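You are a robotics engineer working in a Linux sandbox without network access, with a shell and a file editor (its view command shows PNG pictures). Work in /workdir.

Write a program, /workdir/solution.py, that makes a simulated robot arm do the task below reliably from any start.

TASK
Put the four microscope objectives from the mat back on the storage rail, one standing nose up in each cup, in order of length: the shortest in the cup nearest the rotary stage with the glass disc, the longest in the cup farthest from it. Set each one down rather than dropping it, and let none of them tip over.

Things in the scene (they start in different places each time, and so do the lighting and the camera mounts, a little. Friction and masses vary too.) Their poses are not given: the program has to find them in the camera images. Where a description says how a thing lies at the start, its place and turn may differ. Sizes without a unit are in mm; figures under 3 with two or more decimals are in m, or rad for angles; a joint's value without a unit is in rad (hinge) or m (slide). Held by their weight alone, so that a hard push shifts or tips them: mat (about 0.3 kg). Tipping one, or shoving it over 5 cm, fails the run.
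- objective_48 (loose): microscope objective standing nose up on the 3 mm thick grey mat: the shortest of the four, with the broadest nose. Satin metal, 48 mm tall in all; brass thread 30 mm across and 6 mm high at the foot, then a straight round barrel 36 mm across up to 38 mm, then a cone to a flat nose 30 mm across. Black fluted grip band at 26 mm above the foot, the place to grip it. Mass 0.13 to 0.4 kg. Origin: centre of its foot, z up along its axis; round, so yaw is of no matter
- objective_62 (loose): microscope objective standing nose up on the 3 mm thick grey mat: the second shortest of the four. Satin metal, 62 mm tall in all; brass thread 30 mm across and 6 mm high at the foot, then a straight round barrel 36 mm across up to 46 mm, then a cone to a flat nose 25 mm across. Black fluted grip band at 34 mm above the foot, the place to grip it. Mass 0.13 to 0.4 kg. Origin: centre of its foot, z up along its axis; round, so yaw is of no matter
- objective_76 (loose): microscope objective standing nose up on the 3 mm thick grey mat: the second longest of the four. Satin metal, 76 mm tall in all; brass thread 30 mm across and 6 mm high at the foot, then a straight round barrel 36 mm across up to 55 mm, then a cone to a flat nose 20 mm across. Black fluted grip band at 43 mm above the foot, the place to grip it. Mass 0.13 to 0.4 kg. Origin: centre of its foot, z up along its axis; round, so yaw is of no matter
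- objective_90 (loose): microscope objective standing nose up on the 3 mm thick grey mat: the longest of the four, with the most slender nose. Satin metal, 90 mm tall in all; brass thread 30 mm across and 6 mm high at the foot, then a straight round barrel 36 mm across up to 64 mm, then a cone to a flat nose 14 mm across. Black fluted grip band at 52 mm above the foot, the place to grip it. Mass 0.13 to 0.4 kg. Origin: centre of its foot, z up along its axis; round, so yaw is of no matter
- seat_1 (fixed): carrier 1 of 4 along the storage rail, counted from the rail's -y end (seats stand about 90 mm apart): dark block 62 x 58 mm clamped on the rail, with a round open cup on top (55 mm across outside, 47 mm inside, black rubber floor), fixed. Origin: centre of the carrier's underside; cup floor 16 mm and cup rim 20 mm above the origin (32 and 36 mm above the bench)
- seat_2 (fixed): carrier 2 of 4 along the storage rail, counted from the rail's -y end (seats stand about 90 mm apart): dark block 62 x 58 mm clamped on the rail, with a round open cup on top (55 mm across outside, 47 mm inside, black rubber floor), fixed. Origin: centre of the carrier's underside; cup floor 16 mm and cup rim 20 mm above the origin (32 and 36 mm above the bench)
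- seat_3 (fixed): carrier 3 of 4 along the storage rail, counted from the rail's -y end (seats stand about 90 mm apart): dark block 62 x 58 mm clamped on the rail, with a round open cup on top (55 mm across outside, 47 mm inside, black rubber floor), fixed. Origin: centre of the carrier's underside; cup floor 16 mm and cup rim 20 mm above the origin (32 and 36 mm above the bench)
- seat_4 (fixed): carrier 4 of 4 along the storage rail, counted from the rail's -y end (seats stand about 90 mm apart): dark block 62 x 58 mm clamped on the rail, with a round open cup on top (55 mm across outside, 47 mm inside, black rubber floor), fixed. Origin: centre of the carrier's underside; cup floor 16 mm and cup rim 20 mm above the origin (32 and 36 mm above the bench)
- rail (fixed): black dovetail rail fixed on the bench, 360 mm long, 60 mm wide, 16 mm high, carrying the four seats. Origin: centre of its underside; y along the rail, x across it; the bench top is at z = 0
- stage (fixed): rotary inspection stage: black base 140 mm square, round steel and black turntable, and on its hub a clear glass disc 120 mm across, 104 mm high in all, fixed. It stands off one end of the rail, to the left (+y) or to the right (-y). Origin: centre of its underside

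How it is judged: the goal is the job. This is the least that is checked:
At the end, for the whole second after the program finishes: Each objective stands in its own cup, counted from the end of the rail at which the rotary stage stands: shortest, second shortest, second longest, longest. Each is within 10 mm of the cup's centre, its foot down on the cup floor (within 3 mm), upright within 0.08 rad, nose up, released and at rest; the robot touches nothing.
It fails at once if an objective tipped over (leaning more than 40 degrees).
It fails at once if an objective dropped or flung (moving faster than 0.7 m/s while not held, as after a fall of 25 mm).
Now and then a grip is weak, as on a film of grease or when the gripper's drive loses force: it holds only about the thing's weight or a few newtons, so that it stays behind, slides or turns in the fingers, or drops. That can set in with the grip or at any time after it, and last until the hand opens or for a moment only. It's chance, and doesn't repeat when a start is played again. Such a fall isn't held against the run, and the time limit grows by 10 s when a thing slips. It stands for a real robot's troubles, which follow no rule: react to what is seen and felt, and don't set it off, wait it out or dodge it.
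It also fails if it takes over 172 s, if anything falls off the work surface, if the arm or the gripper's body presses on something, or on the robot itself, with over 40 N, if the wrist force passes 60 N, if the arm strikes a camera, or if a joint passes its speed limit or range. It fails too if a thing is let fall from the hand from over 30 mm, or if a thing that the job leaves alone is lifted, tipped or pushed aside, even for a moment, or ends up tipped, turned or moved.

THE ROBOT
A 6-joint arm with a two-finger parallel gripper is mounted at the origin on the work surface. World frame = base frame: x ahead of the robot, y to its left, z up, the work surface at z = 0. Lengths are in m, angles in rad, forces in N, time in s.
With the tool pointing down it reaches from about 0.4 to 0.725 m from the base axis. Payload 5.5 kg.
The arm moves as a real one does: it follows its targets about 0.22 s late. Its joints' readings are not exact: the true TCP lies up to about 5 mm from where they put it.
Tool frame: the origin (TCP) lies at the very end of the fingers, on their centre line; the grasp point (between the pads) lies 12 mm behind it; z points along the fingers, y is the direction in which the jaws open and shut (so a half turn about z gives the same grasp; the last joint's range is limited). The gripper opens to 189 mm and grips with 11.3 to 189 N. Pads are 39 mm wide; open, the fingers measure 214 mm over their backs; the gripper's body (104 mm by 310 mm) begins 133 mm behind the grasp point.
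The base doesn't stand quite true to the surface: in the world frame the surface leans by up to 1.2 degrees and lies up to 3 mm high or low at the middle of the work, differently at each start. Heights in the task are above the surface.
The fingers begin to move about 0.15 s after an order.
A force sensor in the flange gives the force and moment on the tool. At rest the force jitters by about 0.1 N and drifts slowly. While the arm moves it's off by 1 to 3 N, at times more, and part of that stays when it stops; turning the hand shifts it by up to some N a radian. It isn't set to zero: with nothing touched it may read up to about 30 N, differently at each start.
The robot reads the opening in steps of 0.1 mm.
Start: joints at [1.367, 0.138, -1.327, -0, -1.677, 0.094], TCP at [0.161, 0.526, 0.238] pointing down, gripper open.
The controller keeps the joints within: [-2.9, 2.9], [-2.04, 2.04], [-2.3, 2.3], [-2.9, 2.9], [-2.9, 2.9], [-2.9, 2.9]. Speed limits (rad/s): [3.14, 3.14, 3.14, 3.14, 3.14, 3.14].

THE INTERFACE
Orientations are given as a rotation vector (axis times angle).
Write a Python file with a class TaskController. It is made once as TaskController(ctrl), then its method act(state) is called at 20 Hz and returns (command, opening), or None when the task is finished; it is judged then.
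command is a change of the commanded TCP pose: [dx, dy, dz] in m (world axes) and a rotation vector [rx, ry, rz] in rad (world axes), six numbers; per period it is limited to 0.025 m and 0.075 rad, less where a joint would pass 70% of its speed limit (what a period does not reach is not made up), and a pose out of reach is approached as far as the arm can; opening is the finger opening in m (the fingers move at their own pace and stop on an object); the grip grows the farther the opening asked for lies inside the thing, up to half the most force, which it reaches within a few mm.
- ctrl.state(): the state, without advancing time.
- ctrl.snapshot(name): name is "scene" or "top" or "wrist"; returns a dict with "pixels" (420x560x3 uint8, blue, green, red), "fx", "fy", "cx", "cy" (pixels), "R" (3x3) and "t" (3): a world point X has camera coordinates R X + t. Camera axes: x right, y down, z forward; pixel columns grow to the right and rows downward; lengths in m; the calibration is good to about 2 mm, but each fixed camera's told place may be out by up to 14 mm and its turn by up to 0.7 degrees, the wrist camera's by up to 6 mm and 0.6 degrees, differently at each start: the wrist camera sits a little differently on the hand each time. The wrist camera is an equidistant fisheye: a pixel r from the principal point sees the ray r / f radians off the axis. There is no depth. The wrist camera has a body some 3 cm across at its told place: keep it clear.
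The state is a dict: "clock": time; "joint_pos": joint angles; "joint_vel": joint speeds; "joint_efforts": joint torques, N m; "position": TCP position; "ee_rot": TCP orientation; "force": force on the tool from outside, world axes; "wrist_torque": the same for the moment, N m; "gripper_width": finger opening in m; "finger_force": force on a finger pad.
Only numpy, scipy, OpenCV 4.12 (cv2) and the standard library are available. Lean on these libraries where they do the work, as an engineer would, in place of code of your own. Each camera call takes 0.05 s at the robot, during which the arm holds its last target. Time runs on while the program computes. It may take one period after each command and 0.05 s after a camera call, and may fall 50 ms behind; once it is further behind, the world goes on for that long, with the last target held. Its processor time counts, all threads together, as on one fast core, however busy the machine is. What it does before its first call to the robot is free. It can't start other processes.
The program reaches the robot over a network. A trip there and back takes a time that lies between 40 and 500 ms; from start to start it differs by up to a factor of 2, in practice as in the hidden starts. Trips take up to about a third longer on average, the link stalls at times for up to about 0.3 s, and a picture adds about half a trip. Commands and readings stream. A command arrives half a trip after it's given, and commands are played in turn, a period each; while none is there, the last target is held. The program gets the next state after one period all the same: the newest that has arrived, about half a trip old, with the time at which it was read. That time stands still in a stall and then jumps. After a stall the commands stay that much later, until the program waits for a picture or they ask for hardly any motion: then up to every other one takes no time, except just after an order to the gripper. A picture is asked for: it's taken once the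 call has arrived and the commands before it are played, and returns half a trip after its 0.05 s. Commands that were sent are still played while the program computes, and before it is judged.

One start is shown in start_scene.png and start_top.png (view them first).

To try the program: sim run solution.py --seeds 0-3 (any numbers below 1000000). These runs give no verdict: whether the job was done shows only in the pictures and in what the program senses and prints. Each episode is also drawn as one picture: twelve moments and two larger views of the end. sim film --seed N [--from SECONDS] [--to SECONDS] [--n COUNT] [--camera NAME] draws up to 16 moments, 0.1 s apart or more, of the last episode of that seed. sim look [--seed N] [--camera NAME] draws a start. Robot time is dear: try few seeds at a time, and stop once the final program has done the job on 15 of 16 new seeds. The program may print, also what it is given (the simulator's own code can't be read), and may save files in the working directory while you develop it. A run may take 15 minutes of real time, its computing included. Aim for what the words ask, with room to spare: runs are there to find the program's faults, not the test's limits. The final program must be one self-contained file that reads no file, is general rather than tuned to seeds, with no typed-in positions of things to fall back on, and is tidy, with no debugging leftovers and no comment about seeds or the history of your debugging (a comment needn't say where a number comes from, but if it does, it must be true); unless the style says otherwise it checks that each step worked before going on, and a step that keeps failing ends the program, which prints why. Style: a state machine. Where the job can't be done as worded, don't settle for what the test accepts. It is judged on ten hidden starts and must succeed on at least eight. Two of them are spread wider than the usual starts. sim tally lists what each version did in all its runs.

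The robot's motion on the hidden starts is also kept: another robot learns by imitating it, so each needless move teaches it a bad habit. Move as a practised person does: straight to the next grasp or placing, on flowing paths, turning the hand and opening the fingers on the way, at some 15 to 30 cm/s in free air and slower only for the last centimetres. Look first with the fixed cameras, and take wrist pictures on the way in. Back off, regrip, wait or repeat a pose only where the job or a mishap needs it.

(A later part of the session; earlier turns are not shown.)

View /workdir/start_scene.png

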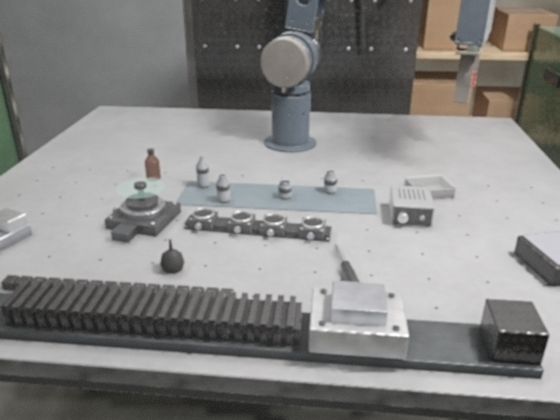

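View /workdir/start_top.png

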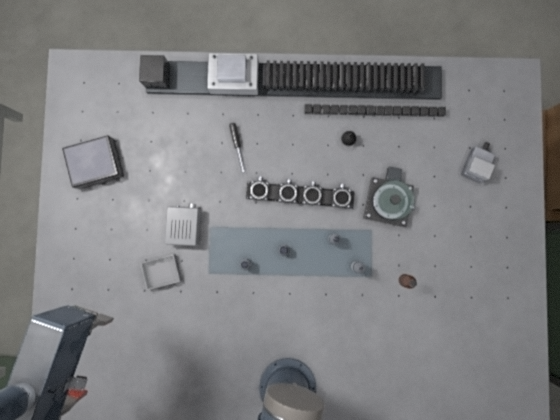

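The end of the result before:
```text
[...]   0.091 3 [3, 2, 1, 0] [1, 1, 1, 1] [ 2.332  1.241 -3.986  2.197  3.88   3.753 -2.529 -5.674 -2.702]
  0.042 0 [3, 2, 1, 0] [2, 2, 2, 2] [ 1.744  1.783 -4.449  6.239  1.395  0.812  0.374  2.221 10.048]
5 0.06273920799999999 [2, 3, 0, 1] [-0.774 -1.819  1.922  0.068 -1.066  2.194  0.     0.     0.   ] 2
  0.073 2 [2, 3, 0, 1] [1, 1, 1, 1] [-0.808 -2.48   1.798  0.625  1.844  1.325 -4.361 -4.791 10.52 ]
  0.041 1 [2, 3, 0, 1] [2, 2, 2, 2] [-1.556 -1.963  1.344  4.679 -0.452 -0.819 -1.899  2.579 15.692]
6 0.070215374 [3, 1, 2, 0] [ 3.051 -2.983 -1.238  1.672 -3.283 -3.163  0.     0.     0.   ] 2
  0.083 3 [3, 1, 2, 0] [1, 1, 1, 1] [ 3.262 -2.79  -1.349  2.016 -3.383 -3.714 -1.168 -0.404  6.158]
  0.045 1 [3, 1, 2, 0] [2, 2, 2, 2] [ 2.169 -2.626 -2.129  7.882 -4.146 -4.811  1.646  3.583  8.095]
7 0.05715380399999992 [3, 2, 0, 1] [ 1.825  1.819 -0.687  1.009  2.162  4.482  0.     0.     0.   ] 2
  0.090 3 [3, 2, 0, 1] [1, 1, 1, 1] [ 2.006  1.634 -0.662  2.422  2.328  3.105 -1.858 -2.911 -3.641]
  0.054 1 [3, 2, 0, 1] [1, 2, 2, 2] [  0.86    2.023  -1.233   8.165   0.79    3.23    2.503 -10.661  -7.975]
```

```bash
cd /workdir; cat > go.sh <<'E'
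cat solution.py devtail.py $2 > dev.py; sim run dev.py --seeds $1
E
sh go.sh 0; cat data/run000.txt
```

```text
seed 0: ran (28.27 s, 0.06 s of it while the program computed)
  peaks (forces smoothed over 0.04 s; joint_speed as a share of its limit): {'wrist_N': 24.04, 'joint_speed': 0.34}
  printed:
    Stopped in state 'search': lost.
    data/run000
seed 0 drawn, picture: /workdir/pics/film_9_0.png
1 run
0.00 cpu 0.095 [ 2.046 -2.526  1.393  1.798 -1.734  2.555  0.     0.     0.   ]
2.86 obj 3 True {3: 0.5, 2: 0.26, 1: 0.21, 0: 0.18} [-0.321 -0.286 -0.241  0.03 ] [-4.59  -1.525]
2.86 obj 2 False {3: 0.24, 2: 0.44, 1: 0.22, 0: 0.15} [-0.284 -0.215  0.03  -0.193] [-0.625 -6.677]
2.86 obj 1 False {3: 0.15, 2: 0.18, 1: 0.37, 0: 0.25} [-0.115  0.03  -0.191 -0.218] [-2.932 -7.149]
2.86 obj 0 False {3: 0.21, 2: 0.18, 1: 0.18, 0: 0.38} [ 0.03  -0.206 -0.202 -0.172] [-2.251 -8.869]
2.86 travel [0.414 0.19  0.17 ] [0.471 0.096 0.117] 0.185 0.000
2.86 cpu 0.115 [ 1.993 -3.924  1.027  3.203  2.68   1.379 -2.542 -1.39  11.82 ]
4.14 obj 3 True {3: 0.41, 2: 0.22, 1: 0.21, 0: 0.19} [-0.538 -0.482 -0.432  0.03 ] [-2.019  1.337]
4.14 obj 2 False {3: 0.29, 2: 0.45, 1: 0.25, 0: 0.15} [-0.578 -0.41   0.03  -0.347] [-1.962  1.367]
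4.14 obj 1 False {3: 0.0, 2: 0.0, 1: 0.0, 0: 0.23} [-0.115  0.03  -0.191 -0.218] [0. 0.]
4.14 obj 0 False {3: 0.14, 2: 0.16, 1: 0.18, 0: 0.45} [ 0.03  -0.481 -0.492 -0.482] [-1.314  1.389]
4.14 cpu 0.084 [  2.113  -3.131   1.234   2.346  -0.198   2.913  -0.545 -15.213  19.164]
5.88 travel [0.47  0.097 0.046] [ 0.621 -0.178  0.094] 0.111 0.000
7.73 obj 2 False {2: 0.0, 1: 0.0, 0: 0.0} [-0.578 -0.41   0.03  -0.347] [0. 0.]
7.73 obj 1 False {2: 0.0, 1: 0.0, 0: 0.0} [-0.115  0.03  -0.191 -0.218] [0. 0.]
7.73 obj 0 False {2: 0.0, 1: 0.0, 0: 0.0} [ 0.03  -0.481 -0.492 -0.482] [0. 0.]
7.73 held 0.000 [ 0.  0. 40.]
7.73 cpu 0.032 [ 2.061 -4.183  1.387  2.268  3.946  3.096  3.916  5.577 14.724]
8.49 touch True 20.108 2.600
8.99 travel [ 0.619 -0.174  0.094] [ 0.473 -0.157  0.078] 0.109 0.000
9.95 obj 2 False {2: 0.0, 1: 0.0, 0: 0.0} [-0.578 -0.41   0.03  -0.347] [0. 0.]
9.95 obj 1 False {2: 0.0, 1: 0.0, 0: 0.0} [-0.115  0.03  -0.191 -0.218] [0. 0.]
9.95 obj 0 True {2: 0.0, 1: 0.0, 0: 0.48} [ 0.03  -0.481 -0.492 -0.482] [-0.314  0.438]
9.95 cpu 0.032 [ 2.08  -4.867  1.379  2.215  6.565  2.712  4.553  2.932 11.108]
11.66 travel [ 0.473 -0.157  0.02 ] [0.683 0.085 0.078] 0.078 0.000
13.41 obj 2 False {2: 0.0, 1: 0.0} [-0.578 -0.41   0.03  -0.347] [0. 0.]
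13.41 obj 1 False {2: 0.0, 1: 0.0} [-0.115  0.03  -0.191 -0.218] [0. 0.]
13.41 held 0.000 [ 0. -0. 14.]
13.41 cpu 0.020 [ 1.943 -4.925  1.324  2.823  6.825  2.927  4.772  3.719 11.683]
15.24 touch True -1.837 -4.200
15.74 travel [0.683 0.085 0.051] [ 0.444 -0.02   0.109] 0.115 0.698
17.29 obj 2 True {2: 0.57, 1: 0.29} [-0.578 -0.695  0.03  -0.347] [ 0.286 -0.272]
17.29 obj 1 False {2: 0.0, 1: 0.0} [-0.115  0.03  -0.191 -0.218] [0. 0.]
17.29 cpu 0.028 [ 1.623 -4.73   0.822  5.239  5.845  3.071  5.123  5.559 13.174]
19.07 travel [ 0.445 -0.02   0.039] [ 0.642 -0.086  0.094] 0.099 0.000
20.62 obj 1 False {1: 0.0} [-0.115  0.03  -0.191 -0.218] [0. 0.]
20.62 held 0.000 [-0.  0. 31.]
20.62 cpu 0.023 [ 1.812 -4.668  0.83   4.578  5.578  3.03   5.061  5.515 13.339]
22.49 touch True -1.640 -4.200
22.70 force [-3.626  0.05  26.507]
22.75 force [-3.402 -0.119 26.188]
22.79 force [-3.162 -0.082 25.915]
22.85 force [-3.42  -0.221 26.059]
22.88 force [-3.422 -0.472 26.076]
22.99 travel [ 0.642 -0.086  0.066] [ 0.419 -0.081  0.094] 0.094 0.000
23.45 force [  2.998   0.02  -27.456]
24.06 obj 1 True {1: 0.52} [-0.115  0.03  -0.191 -0.218] [-0.233  0.607]
24.06 cpu 0.021 [ 1.962 -4.916  0.921  3.839  6.534  2.926  5.245  3.621 11.753]
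26.13 travel [ 0.419 -0.08   0.029] [ 0.66  -0.008  0.086] 0.152 -0.175
```

```bash
cd /workdir; cat > show.py <<'E'
import sys,pickle,cv2,numpy as np
P,L=pickle.load(open(f'data/run{int(sys.argv[1]):03d}.pkl','rb'))
if len(sys.argv)>2:
  np.set_printoptions(precision=1,suppress=True,linewidth=170)
  for a,b in zip(sys.argv[2::2],sys.argv[3::2]):
   for st,r,p,h in L:
    if float(a)<=st['clock']<=float(b): print('%.2f'%st['clock'],p*1e3,st['position']*1e3,st['force'],'%.1f %.1f %.1f'%(r[1]*1e3 if r else 0,st['gripper_width']*1e3,st['finger_force']),int(h))
else:
  W=[p['pixels'][:370].copy() for n,p,*_ in P[3:]]
  for w,q in zip(W,P[3:]): cv2.putText(w,'%.2f'%q[2]['clock'],(5,360),0,.7,(0,255,255),2)
  W+=[W[0]*0]*(-len(W)%3)
  cv2.imwrite('m.png',np.vstack([np.hstack(W[k:k+3]) for k in range(0,len(W),3)]))
E
python3 show.py 0; python3 show.py 0 4.1 9.4 14.2 16.2 21.6 23.5 25.5 29
```

View /workdir/m.png

View /workdir/pics/film_9_0.png

```text
4.14 [470.7  95.7 116.2] [451.9 125.7 159.2] [  8.6  -3.2 -10.3] 56.0 56.0 0.0 0
4.53 [470.7  95.8 113.2] [470.3  97.5 122.3] [  9.1  -0.2 -10.5] 56.0 56.0 0.0 0
4.58 [470.6  96.1 108.2] [470.5  97.  120.8] [  9.   -0.5 -10.1] 56.0 56.0 0.0 0
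4.63 [470.5  96.5 101.3] [470.6  96.7 119.8] [ 8.8 -0.1 -9.7] 56.0 56.0 0.0 0
4.67 [470.4  96.9  92.3] [470.7  96.5 119.2] [ 8.5 -0.4 -9.8] 56.0 56.0 0.0 0
4.73 [470.3  97.1  81.9] [470.7  96.4 118.6] [ 8.8 -0.5 -9.2] 56.0 56.0 0.0 0
4.78 [470.3  97.1  73. ] [470.8  96.3 118.1] [ 8.4 -0.5 -9.2] 56.0 56.0 0.0 0
4.83 [470.3  97.1  66. ] [470.8  96.3 117.2] [ 8.7 -0.5 -8.5] 56.0 56.0 0.0 0
4.88 [470.3  97.1  60.6] [470.9  96.3 115.5] [ 8.9 -0.6 -7.5] 56.0 56.0 0.0 0
4.92 [470.3  97.1  56.4] [470.9  96.3 113.1] [ 9.  -0.1 -7.3] 56.0 56.0 0.0 0
4.98 [470.3  97.1  53.1] [471.   96.3 108.1] [ 9.6 -0.7 -6.8] 56.0 56.0 0.0 0
5.03 [470.3  97.1  50.5] [471.1  96.3 102.1] [ 9.4 -0.7 -8.1] 56.0 56.0 0.0 0
5.08 [470.3  97.1  48.5] [471.   96.3  95. ] [  8.8  -0.4 -10.2] 56.0 56.0 0.0 0
5.13 [470.3  97.1  47.1] [470.9  96.3  87.7] [  7.4  -0.9 -10.9] 56.0 56.0 0.0 0
5.17 [470.3  97.1  46.4] [470.8  96.3  81.7] [  8.2  -2.2 -10.6] 56.0 56.0 0.0 0
5.23 [470.3  97.1  46.4] [470.7  96.2  74. ] [  9.3  -1.3 -10.4] 52.2 56.0 0.0 0
5.28 [470.3  97.1  46.4] [470.6  96.2  69.1] [  8.7  -1.2 -10.6] 48.3 56.0 0.0 0
5.33 [470.3  97.1  46.4] [470.6  96.2  64. ] [  8.5  -0.2 -11.5] 44.5 56.0 0.0 0
5.38 [470.3  97.1  46.4] [470.5  96.3  59.1] [  8.8   0.  -10. ] 40.7 56.0 0.0 0
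5.43 [470.3  97.1  46.4] [470.4  96.5  55.7] [  8.7  -0.7 -10.4] 36.8 56.0 0.0 0
5.48 [470.3  97.1  46.4] [470.4  96.7  53. ] [  8.6  -0.8 -10.2] 33.0 56.0 0.0 0
5.53 [470.3  97.1  46.4] [470.4  96.8  51. ] [  9.   -0.7 -10. ] 33.0 56.0 0.0 0
5.58 [470.3  97.1  46.4] [470.4  97.   49.6] [ 8.5 -0.4 -9.7] 33.0 55.0 0.0 0
5.63 [470.3  97.1  46.4] [470.4  97.1  48.6] [ 8.2 -0.1 -9.8] 33.0 52.3 0.0 0
5.68 [470.3  97.1  46.4] [470.4  97.2  48. ] [ 9.  -0.4 -9.3] 33.0 48.7 0.0 0
5.72 [470.3  97.1  46.4] [470.4  97.3  47.7] [ 9.2 -0.7 -9.3] 33.0 45.9 0.0 0
5.78 [470.3  97.1  46.4] [470.4  97.3  47.4] [ 8.9 -0.4 -9.2] 33.0 42.1 0.0 0
5.83 [470.3  97.1  46.4] [470.4  97.4  47.2] [ 8.8 -0.3 -9.5] 33.0 38.3 0.0 0
5.88 [470.3  97.1  47.4] [470.5  97.3  47.2] [ 8.9  0.4 -6.8] 33.0 35.2 56.7 1
5.93 [470.3  97.1  50.3] [470.6  97.2  47.2] [ 8.6  0.1 -8.9] 33.0 35.0 83.4 1
5.97 [470.3  97.1  55.1] [470.6  97.1  47.2] [ 8.3 -0.2 -8.8] 33.0 35.0 84.2 1
6.02 [470.3  97.1  61.9] [470.6  97.1  47.2] [ 8.1 -0.1 -8.8] 33.0 35.0 84.2 1
6.08 [470.3  97.1  70.5] [470.6  97.2  47.2] [ 8.3 -0.4 -9. ] 33.0 35.0 84.2 1
6.13 [470.3  97.1  80.6] [470.7  97.2  47.2] [ 8.2 -0.6 -8.9] 33.0 35.0 84.2 1
6.17 [470.3  97.1  89.2] [470.7  97.2  47.2] [ 8.  -0.5 -8.7] 33.0 35.0 84.2 1
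6.23 [470.3  97.1  95.9] [470.7  97.2  47.2] [ 8.1 -0.6 -8.7] 33.0 35.0 84.2 1
6.28 [470.9  96.  100.7] [470.6  97.1  47.2] [ 11.    0.9 -10.3] 33.0 35.0 84.2 1
6.33 [472.9  92.3 104.4] [468.6  96.5  47.2] [ 10.3  -0.3 -14.3] 33.0 35.0 84.2 1
6.38 [476.3  86.  107. ] [465.9  95.6  49.3] [  6.5  -1.4 -17.9] 33.0 35.0 84.2 1
6.43 [480.8  77.8 108.5] [465.4  95.5  54.6] [  6.8  -0.9 -17.1] 33.0 35.0 84.2 1
6.47 [486.3  67.8 109. ] [466.1  95.7  60.9] [  7.7  -0.3 -14.5] 33.0 35.0 84.2 1
6.53 [492.7  56.1 108.8] [467.4  96.1  69.2] [  8.   -1.7 -13.7] 33.0 35.0 84.2 1
6.58 [499.3  44.1 108. ] [468.6  96.5  78.7] [  7.9  -1.  -12.5] 33.0 35.0 84.2 1
6.63 [505.8  32.  107.2] [469.6  96.8  85.9] [  7.6   2.4 -12.2] 33.0 35.0 84.1 1
6.68 [512.4  19.9 106.5] [471.   95.7  92.1] [  9.1   2.  -11.3] 33.0 35.0 84.1 1
6.72 [519.    7.9 105.7] [472.6  93.4  96.4] [  8.2   2.3 -13.2] 33.0 35.0 84.1 1
6.78 [525.6  -4.2 104.9] [476.3  88.2 102.1] [  6.5   1.7 -11.4] 33.0 35.0 84.1 1
6.83 [532.2 -16.2 104.2] [480.5  81.7 105.6] [  8.4   1.3 -10.8] 33.0 35.0 84.2 1
6.88 [538.8 -28.3 103.4] [485.2  73.6 107.6] [  8.8   1.5 -10.1] 33.0 35.0 84.2 1
6.92 [545.3 -40.4 102.6] [489.5  66.  108.6] [  6.7   1.7 -11. ] 33.0 35.0 84.2 1
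6.98 [551.9 -52.4 101.9] [496.   54.2 109.1] [  8.4   1.  -12. ] 33.0 35.0 84.2 1
7.03 [558.5 -64.5 101.1] [502.   43.4 109.2] [  9.2  -0.7 -12.2] 33.0 35.0 84.2 1
7.08 [565.1 -76.5 100.3] [507.1  34.1 109. ] [  8.5   0.5 -11.6] 33.0 35.0 84.2 1
7.12 [571.7 -88.6  99.6] [512.3  24.6 108.7] [  8.    1.3 -11.8] 33.0 35.0 84.2 1
7.17 [ 578.3 -100.7   98.8] [519.6  11.  108.1] [  7.7   1.  -12.3] 33.0 35.0 84.2 1
7.22 [ 584.8 -112.7   98. ] [526.   -0.9 107.6] [  8.7   0.3 -13.1] 33.0 35.0 84.2 1
7.27 [ 591.4 -124.8   97.2] [531.4 -10.8 107. ] [  7.6   1.2 -13.1] 33.0 35.0 84.2 1
7.33 [ 598.  -136.8   96.5] [540.3 -26.7 106.2] [  9.   -0.4 -13.1] 33.0 35.0 84.2 1
7.38 [ 604.  -147.8   95.8] [546.  -36.7 105.6] [  9.2   0.3 -13. ] 33.0 35.0 84.2 1
7.43 [ 609.1 -157.1   95.2] [553.8 -50.7 104.8] [  8.3   0.9 -12.8] 33.0 35.0 84.2 1
7.48 [ 613.3 -164.8   94.7] [560.3 -62.8 104.1] [  8.4   0.9 -13.1] 33.0 35.0 84.2 1
7.53 [ 616.5 -170.7   94.3] [566.9 -74.8 103.4] [  8.9   1.  -13.3] 33.0 35.0 84.2 1
7.58 [ 618.8 -174.9   94. ] [573.5 -86.9 102.7] [  9.9   0.1 -14. ] 33.0 35.0 84.2 1
7.63 [ 620.2 -177.4   93.9] [580.1 -99.  102. ] [  8.   -0.  -13.5] 33.0 35.0 84.2 1
7.68 [ 620.6 -178.3   93.8] [ 586.6 -110.9  101.3] [  7.3  -0.6 -12.6] 33.0 35.0 84.2 1
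7.73 [ 620.5 -177.7   93. ] [ 592.9 -122.5  100.5] [  8.6   0.4 -12.7] 33.0 35.0 84.2 1
8.10 [ 620.1 -176.2   90.6] [ 618.7 -172.9   96.3] [  9.5  -0.7 -12.7] 33.0 35.0 84.2 1
8.15 [ 619.7 -174.8   86.9] [ 619.4 -174.7   95.9] [  8.5  -1.  -13. ] 33.0 35.0 84.2 1
8.20 [ 619.5 -174.1   83.7] [ 619.9 -175.9   95.5] [  8.6  -0.5 -12.9] 33.0 35.0 84.2 1
8.25 [ 619.4 -173.8   81.3] [ 620.2 -176.7   95.2] [  8.6  -0.8 -12.7] 33.0 35.0 84.2 1
8.29 [ 619.4 -173.7   79.3] [ 620.4 -177.1   95.1] [  8.8  -0.4 -12.8] 33.0 35.0 84.2 1
8.35 [ 619.4 -173.6   78. ] [ 620.5 -177.4   94.7] [  8.7  -1.2 -11.9] 33.0 35.0 84.2 1
8.39 [ 619.4 -173.6   77.3] [ 620.4 -177.4   94.5] [  8.5  -0.  -12.8] 33.0 35.0 84.2 1
8.44 [ 619.4 -173.6   76.9] [ 620.4 -177.4   94.5] [  7.4   0.3 -12.2] 33.0 35.0 84.2 1
8.49 [ 619.4 -173.6   94.4] [ 621.4 -177.6   94.4] [ 8.6  0.  -8.5] 33.0 35.0 84.2 1
8.55 [ 619.4 -173.6   94.4] [ 622.3 -177.8   92.4] [  9.7  -0.5 -12.1] 38.8 35.0 84.2 0
8.59 [ 619.4 -173.6   94.4] [ 622.1 -177.6   90.2] [  9.1  -0.7 -13.2] 44.5 35.0 84.2 0
8.65 [ 619.4 -173.6   94.4] [ 621.4 -177.    87.2] [  8.3  -1.6 -12.8] 50.2 35.0 84.2 0
8.70 [ 619.4 -173.6   94.4] [ 620.8 -176.5   84.7] [  8.6  -0.8 -12.9] 56.0 35.0 84.2 0
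8.74 [ 619.4 -173.6   94.4] [ 620.4 -176.    82.9] [  9.4  -0.3 -14.6] 56.0 35.0 84.2 0
8.79 [ 619.4 -173.6   94.4] [ 620.3 -175.6   82.4] [ 11.9  -1.2 -12. ] 56.0 35.0 84.2 0
8.85 [ 619.4 -173.6   94.4] [ 619.4 -174.9   82.4] [ 11.3  -0.9 -11. ] 56.0 35.0 84.2 0
8.90 [ 619.4 -173.6   94.4] [ 616.9 -174.1   82.5] [  7.5  -1.8 -15.4] 56.0 35.9 2.2 0
8.95 [ 619.4 -173.6   94.4] [ 615.9 -173.7   84. ] [  6.8  -1.  -10.9] 56.0 38.9 0.0 0
8.99 [ 619.3 -173.6   95.3] [ 616.2 -173.6   85.7] [ 8.4 -1.2 -9.2] 56.0 42.6 0.0 0
9.05 [ 618.5 -173.5   97.8] [ 616.9 -173.6   88.1] [ 8.1 -1.2 -9.8] 56.0 49.1 0.0 0
9.09 [ 615.3 -173.2  100.9] [ 617.5 -173.6   89.6] [ 8.1 -0.8 -9.3] 56.0 53.1 0.0 0
9.14 [ 609.4 -172.5  102.8] [ 617.9 -173.6   91. ] [ 9.1 -0.2 -9.3] 56.0 55.0 0.0 0
9.20 [ 601.4 -171.6  103.4] [ 618.4 -173.7   92.1] [ 8.9 -0.8 -9.8] 56.0 55.7 0.0 0
9.25 [ 591.6 -170.4  102.8] [ 618.6 -173.7   92.9] [ 8.6 -0.4 -9.6] 56.0 55.9 0.0 0
9.29 [ 580.  -169.1  101.2] [ 618.8 -173.7   93.4] [  9.2  -0.5 -10.3] 56.0 56.0 0.0 0
9.35 [ 567.2 -167.6   98.7] [ 618.8 -173.7   94.3] [  9.8  -0.5 -10.7] 56.0 56.0 0.0 0
9.39 [ 554.2 -166.1   96. ] [ 618.5 -173.6   95.4] [  8.2  -0.3 -12. ] 56.0 56.0 0.0 0
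14.23 [682.6  85.1  54.9] [685.2  85.9  75.8] [ 9.3 -0.1 -8.7] 33.0 35.0 83.9 1
14.29 [682.6  85.1  54.5] [685.7  86.1  72.4] [ 9.5  0.2 -9.9] 33.0 35.0 83.9 1
14.34 [682.6  85.1  54.1] [685.2  86.   68.8] [  8.9  -0.4 -10.8] 33.0 35.0 83.9 1
14.39 [682.6  85.1  53.7] [684.6  85.9  65.6] [  8.9  -0.9 -11.3] 33.0 35.0 83.9 1
14.43 [682.6  85.1  53.3] [684.1  85.8  63.2] [  8.7  -0.5 -12.3] 33.0 35.0 83.9 1
14.49 [682.6  85.1  52.9] [683.7  85.7  60.7] [  8.9  -0.1 -11.1] 33.0 35.0 83.9 1
14.54 [682.6  85.1  52.5] [683.4  85.6  59.1] [  8.6  -0.6 -11.3] 33.0 35.0 83.9 1
14.59 [682.6  85.1  52.1] [683.2  85.6  57.8] [  8.8  -0.2 -11.4] 33.0 35.0 83.9 1
14.64 [682.6  85.1  51.7] [683.   85.6  56.9] [  8.8  -0.8 -11.4] 33.0 35.0 83.9 1
14.69 [682.6  85.1  51.3] [682.9  85.6  56.1] [  8.8  -0.2 -11.2] 33.0 35.0 83.9 1
14.74 [682.6  85.1  50.9] [682.8  85.6  55.4] [  8.7  -0.5 -11.2] 33.0 35.0 83.9 1
14.78 [682.6  85.1  50.5] [682.8  85.5  55. ] [  8.8  -0.2 -10.6] 33.0 35.0 83.9 1
14.83 [682.6  85.1  50.1] [682.7  85.5  54.4] [  8.5  -0.4 -10.9] 33.0 35.0 83.9 1
14.88 [682.6  85.1  49.7] [682.7  85.5  53.9] [  8.8  -0.8 -11.1] 33.0 35.0 83.9 1
14.93 [682.6  85.1  49.3] [682.7  85.5  53.4] [  9.   -0.5 -10.9] 33.0 35.0 83.9 1
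14.98 [682.6  85.1  48.9] [682.7  85.5  53. ] [  8.6  -0.2 -11. ] 33.0 35.0 83.9 1
15.03 [682.6  85.1  48.5] [682.7  85.5  52.5] [  8.8  -0.5 -10.7] 33.0 35.0 83.9 1
15.09 [682.6  85.1  48.5] [682.6  85.5  52. ] [  8.4  -0.2 -10.4] 33.0 35.0 83.9 1
15.13 [682.6  85.1  48.5] [682.6  85.5  51.7] [  8.2  -0.3 -10.5] 33.0 35.0 83.9 1
15.19 [682.6  85.1  48.5] [682.6  85.5  51.2] [  8.9  -0.2 -10.4] 33.0 35.0 83.9 1
15.24 [682.6  85.1  50.8] [682.6  85.5  50.8] [ 7.5 -0.9 -0.6] 33.0 35.0 84.0 1
15.28 [682.6  85.1  50.8] [682.7  85.5  50.8] [ 7.3 -0.8  0.5] 38.8 35.0 83.9 0
15.34 [682.6  85.1  50.8] [682.9  85.6  50.8] [ 6.  -1.3  6.4] 44.5 35.0 84.0 0
15.39 [682.6  85.1  50.8] [683.1  85.6  50.8] [ 5.7 -1.6 10. ] 50.2 35.0 84.0 0
15.44 [682.6  85.1  50.8] [683.2  85.6  50.8] [ 5.2 -1.5 12.3] 56.0 35.0 84.0 0
15.49 [682.6  85.1  50.8] [683.3  85.6  50.8] [ 5.3 -1.5 12.7] 56.0 35.0 84.0 0
15.54 [682.6  85.1  50.8] [683.3  85.6  50.8] [ 5.2 -1.5 12.9] 56.0 35.0 84.0 0
15.58 [682.6  85.1  50.8] [683.3  85.6  50.8] [ 5.2 -1.5 12.8] 56.0 35.0 84.0 0
15.63 [682.6  85.1  50.8] [683.3  85.6  50.7] [ 9.1 -1.9 -1.9] 56.0 35.9 2.2 0
15.69 [682.6  85.1  50.8] [683.2  85.6  50.6] [ 7.8 -0.8 -9.5] 56.0 39.1 0.0 0
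15.74 [682.6  85.1  51.8] [683.2  85.6  50.6] [ 8.5 -0.5 -9. ] 56.0 43.8 0.0 0
15.78 [682.6  85.1  54.7] [683.2  85.6  50.6] [ 9.5 -0.3 -8.8] 56.0 48.0 0.0 0
15.84 [682.6  85.1  59.6] [683.2  85.6  50.6] [ 8.9 -0.1 -9.4] 56.0 53.6 0.0 0
15.89 [682.6  85.1  66.3] [683.2  85.6  50.6] [ 8.8 -0.3 -9.3] 56.0 55.1 0.0 0
15.93 [682.6  85.1  75.1] [683.2  85.6  50.6] [ 9.  -0.1 -9.2] 56.0 55.7 0.0 0
15.99 [681.6  84.7  85.5] [683.2  85.6  50.6] [ 8.6 -0.2 -9.3] 56.0 55.9 0.0 0
16.04 [678.5  83.3  94.8] [683.2  85.6  50.6] [ 8.7 -0.4 -9.4] 56.0 56.0 0.0 0
16.09 [673.5  81.1 102.1] [682.7  85.5  50.6] [ 9.6  0.2 -9.4] 56.0 56.0 0.0 0
16.13 [666.4  78.  107.6] [681.5  85.3  50.6] [ 9.6 -0.2 -9.9] 56.0 56.0 0.0 0
16.19 [656.9  73.8 111.4] [679.   84.8  51. ] [  8.2  -0.9 -13.3] 56.0 56.0 0.0 0
21.65 [641.7 -85.6  68.9] [643.5 -85.3  79.6] [  8.6   0.7 -12.3] 33.0 35.0 83.7 1
21.70 [641.7 -85.6  68.5] [643.  -85.3  77.2] [  8.3  -0.6 -12.3] 33.0 35.0 83.7 1
21.74 [641.7 -85.6  68.1] [642.7 -85.3  75.6] [  8.9   0.1 -12.3] 33.0 35.0 83.7 1
21.80 [641.7 -85.6  67.7] [642.4 -85.3  73.9] [  9.1   0.  -11.9] 33.0 35.0 83.7 1
21.85 [641.7 -85.6  67.3] [642.3 -85.3  72.8] [  9.5  -0.3 -11.2] 33.0 35.0 83.7 1
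21.90 [641.7 -85.6  66.9] [642.1 -85.3  72. ] [  8.7  -0.4 -11.5] 33.0 35.0 83.7 1
21.94 [641.7 -85.6  66.5] [642.1 -85.3  71.4] [  9.    0.  -11.2] 33.0 35.0 83.7 1
21.99 [641.7 -85.6  66.1] [642.  -85.3  70.7] [  8.7  -0.4 -11.4] 33.0 35.0 83.7 1
22.04 [641.7 -85.6  65.7] [642.  -85.3  70.2] [  8.6  -0.2 -11.4] 33.0 35.0 83.7 1
22.09 [641.7 -85.6  65.3] [641.9 -85.3  69.6] [  8.8  -0.3 -11.4] 33.0 35.0 83.7 1
22.15 [641.7 -85.6  64.9] [641.9 -85.3  69.1] [  8.6  -0.1 -12. ] 33.0 35.0 83.7 1
22.19 [641.7 -85.6  64.5] [641.9 -85.3  68.7] [  9.   -0.1 -11.9] 33.0 35.0 83.7 1
22.24 [641.7 -85.6  64.1] [641.8 -85.3  68.2] [  8.5  -0.1 -11.6] 33.0 35.0 83.7 1
22.30 [641.7 -85.6  63.7] [641.8 -85.3  67.8] [  8.9   0.1 -11.7] 33.0 35.0 83.7 1
22.35 [641.7 -85.6  63.7] [641.8 -85.3  67.3] [  8.7   0.2 -11.8] 33.0 35.0 83.7 1
22.40 [641.7 -85.6  63.7] [641.8 -85.3  66.9] [  8.6   0.1 -11.6] 33.0 35.0 83.7 1
22.45 [641.7 -85.6  63.7] [641.8 -85.3  66.5] [  8.9   0.1 -11.5] 33.0 35.0 83.7 1
22.49 [641.7 -85.6  66.2] [641.9 -85.3  66.2] [ 9.  -0.  -5.2] 33.0 35.0 83.7 1
22.55 [641.7 -85.6  66.2] [642.  -85.3  66.2] [ 7.1 -0.1  1.6] 38.8 35.0 83.8 0
22.59 [641.7 -85.6  66.2] [642.1 -85.3  66.2] [ 6.  -0.1  7.4] 44.5 35.0 83.8 0
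22.65 [641.7 -85.6  66.2] [642.1 -85.3  66.1] [ 4.4 -0.2 12.7] 50.2 35.0 83.8 0
22.70 [641.7 -85.6  66.2] [642.2 -85.3  66.1] [ 5.  -0.1 14.5] 56.0 35.0 83.8 0
22.75 [641.7 -85.6  66.2] [642.4 -85.3  66.1] [ 5.6 -0.2 14.3] 56.0 35.0 83.8 0
22.79 [641.7 -85.6  66.2] [642.5 -85.4  66.1] [ 5.3 -0.2 14.3] 56.0 35.0 83.8 0
22.85 [641.7 -85.6  66.2] [642.5 -85.4  66.1] [ 5.4 -0.1 14.3] 56.0 35.0 83.8 0
22.88 [641.7 -85.6  66.2] [642.5 -85.3  66.1] [ 5.3 -0.2 14.3] 56.0 35.0 83.8 0
22.94 [641.7 -85.6  66.2] [642.4 -85.3  66. ] [11.1 -0.7 -7.7] 56.0 38.0 0.0 0
22.99 [641.7 -85.6  67.2] [642.4 -85.3  66. ] [10.1 -0.7 -8.4] 56.0 42.6 0.0 0
23.05 [641.4 -85.6  70.2] [642.4 -85.3  66. ] [ 9.1 -0.9 -8.4] 56.0 49.1 0.0 0
23.09 [640.1 -85.5  75.1] [642.4 -85.3  66. ] [ 9.1 -0.8 -8.7] 56.0 53.1 0.0 0
23.15 [636.6 -85.5  81. ] [642.4 -85.3  66. ] [ 9.  -0.5 -9.2] 56.0 55.1 0.0 0
23.20 [629.9 -85.3  86.4] [642.4 -85.3  66. ] [ 8.7 -0.5 -9.2] 56.0 55.7 0.0 0
23.25 [620.3 -85.1  90.4] [642.4 -85.3  66. ] [ 8.9 -0.5 -9.3] 56.0 55.9 0.0 0
23.30 [608.2 -84.9  92.8] [642.4 -85.3  66. ] [10.  -0.5 -9.2] 56.0 56.0 0.0 0
23.35 [594.3 -84.6  93.7] [641.7 -85.3  66. ] [ 9.7 -0.3 -9.5] 56.0 56.0 0.0 0
23.40 [580.3 -84.3  93.7] [640.2 -85.2  66. ] [ 9.5 -0.4 -9.3] 56.0 56.0 0.0 0
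23.45 [566.3 -84.   93.7] [638.3 -85.1  66.9] [  8.3  -0.2 -13.2] 56.0 56.0 0.0 0
23.49 [552.3 -83.7  93.7] [637.3 -85.   69.9] [  8.6   0.8 -14.2] 56.0 56.0 0.0 0
25.53 [419.3 -80.4  29.2] [419.3 -80.9  50.8] [  9.   -1.2 -10.6] 48.3 56.0 0.0 0
25.58 [419.3 -80.4  29.2] [419.2 -80.9  46. ] [ 10.2  -0.8 -11. ] 44.5 56.0 0.0 0
25.62 [419.3 -80.4  29.2] [419.2 -80.9  42.6] [ 8.3 -0.9 -9.9] 40.7 56.0 0.0 0
25.68 [419.3 -80.4  29.2] [419.2 -80.9  38.6] [ 7.6 -0.3 -9.9] 36.8 56.0 0.0 0
25.73 [419.3 -80.4  29.2] [419.2 -80.9  36.3] [ 7.8 -0.3 -9.5] 33.0 56.0 0.0 0
25.78 [419.3 -80.4  29.2] [419.2 -80.9  33.9] [ 8.7  0.1 -9.7] 33.0 56.0 0.0 0
25.83 [419.3 -80.4  29.2] [419.2 -80.9  32.5] [ 8.9 -0.4 -9.4] 33.0 55.6 0.0 0
25.88 [419.3 -80.4  29.2] [419.2 -80.9  31.6] [ 8.6 -0.1 -9.6] 33.0 53.0 0.0 0
25.92 [419.3 -80.4  29.2] [419.2 -80.9  31.1] [ 8.8 -0.2 -9.7] 33.0 50.6 0.0 0
25.97 [419.3 -80.4  29.2] [419.3 -80.9  30.6] [ 8.7 -0.5 -8.9] 33.0 47.0 0.0 0
26.03 [419.3 -80.4  29.2] [419.3 -80.9  30.3] [ 8.9 -0.3 -8.7] 33.0 42.1 0.0 0
26.08 [419.3 -80.4  29.2] [419.3 -80.9  30.1] [ 8.7 -0.2 -8.7] 33.0 38.3 0.0 0
26.13 [419.3 -80.4  30.2] [419.4 -80.9  30. ] [ 8.7 -0.3 -5.3] 33.0 35.2 56.3 1
26.17 [419.3 -80.4  33.2] [419.4 -80.9  30. ] [ 8.2 -0.8 -4.5] 33.0 35.0 80.1 1
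26.22 [419.3 -80.4  38.1] [419.4 -80.9  30. ] [ 7.9 -0.8 -4.7] 33.0 35.0 83.8 1
26.28 [419.3 -80.4  44.9] [419.4 -80.9  30. ] [ 8.  -0.8 -4.6] 33.0 35.0 84.0 1
26.33 [419.3 -80.4  53.8] [419.4 -80.9  30. ] [ 9.2 -1.5 -9.3] 33.0 35.3 39.4 1
26.38 [419.3 -80.4  64.5] [419.6 -81.   29.9] [ 8.8 -0.9 -8. ] 33.0 35.6 13.0 1
26.43 [419.3 -80.4  77.3] [419.6 -80.9  29.9] [ 8.7 -1.3 -8.5] 33.0 35.8 10.1 1
26.48 [419.3 -80.4  91.2] [419.6 -80.8  29.9] [ 8.6 -1.2 -8.3] 33.0 35.8 9.9 1
26.52 [419.3 -80.4 104.9] [419.6 -80.7  29.9] [ 9.8 -1.  -8.9] 33.0 35.8 9.8 1
26.58 [419.5 -80.3 117.2] [417.6 -80.5  30.1] [ 10.9  -1.2 -11.5] 33.0 35.8 9.8 1
26.63 [421.6 -79.7 127.2] [414.9 -80.3  32.1] [  6.6   0.6 -14.7] 33.0 35.8 9.8 1
26.68 [425.7 -78.5 135.1] [414.2 -80.2  37.4] [  7.1   0.4 -13.8] 33.0 35.8 9.8 1
26.73 [431.8 -76.7 140.9] [415.  -80.2  45.1] [  8.3  -1.7 -12.7] 33.0 35.5 9.8 1
26.78 [431.8 -76.7 140.9] [415.8 -80.3  54.3] [  7.9  -0.7 -12.2] 0.0 34.5 0.0 0
```

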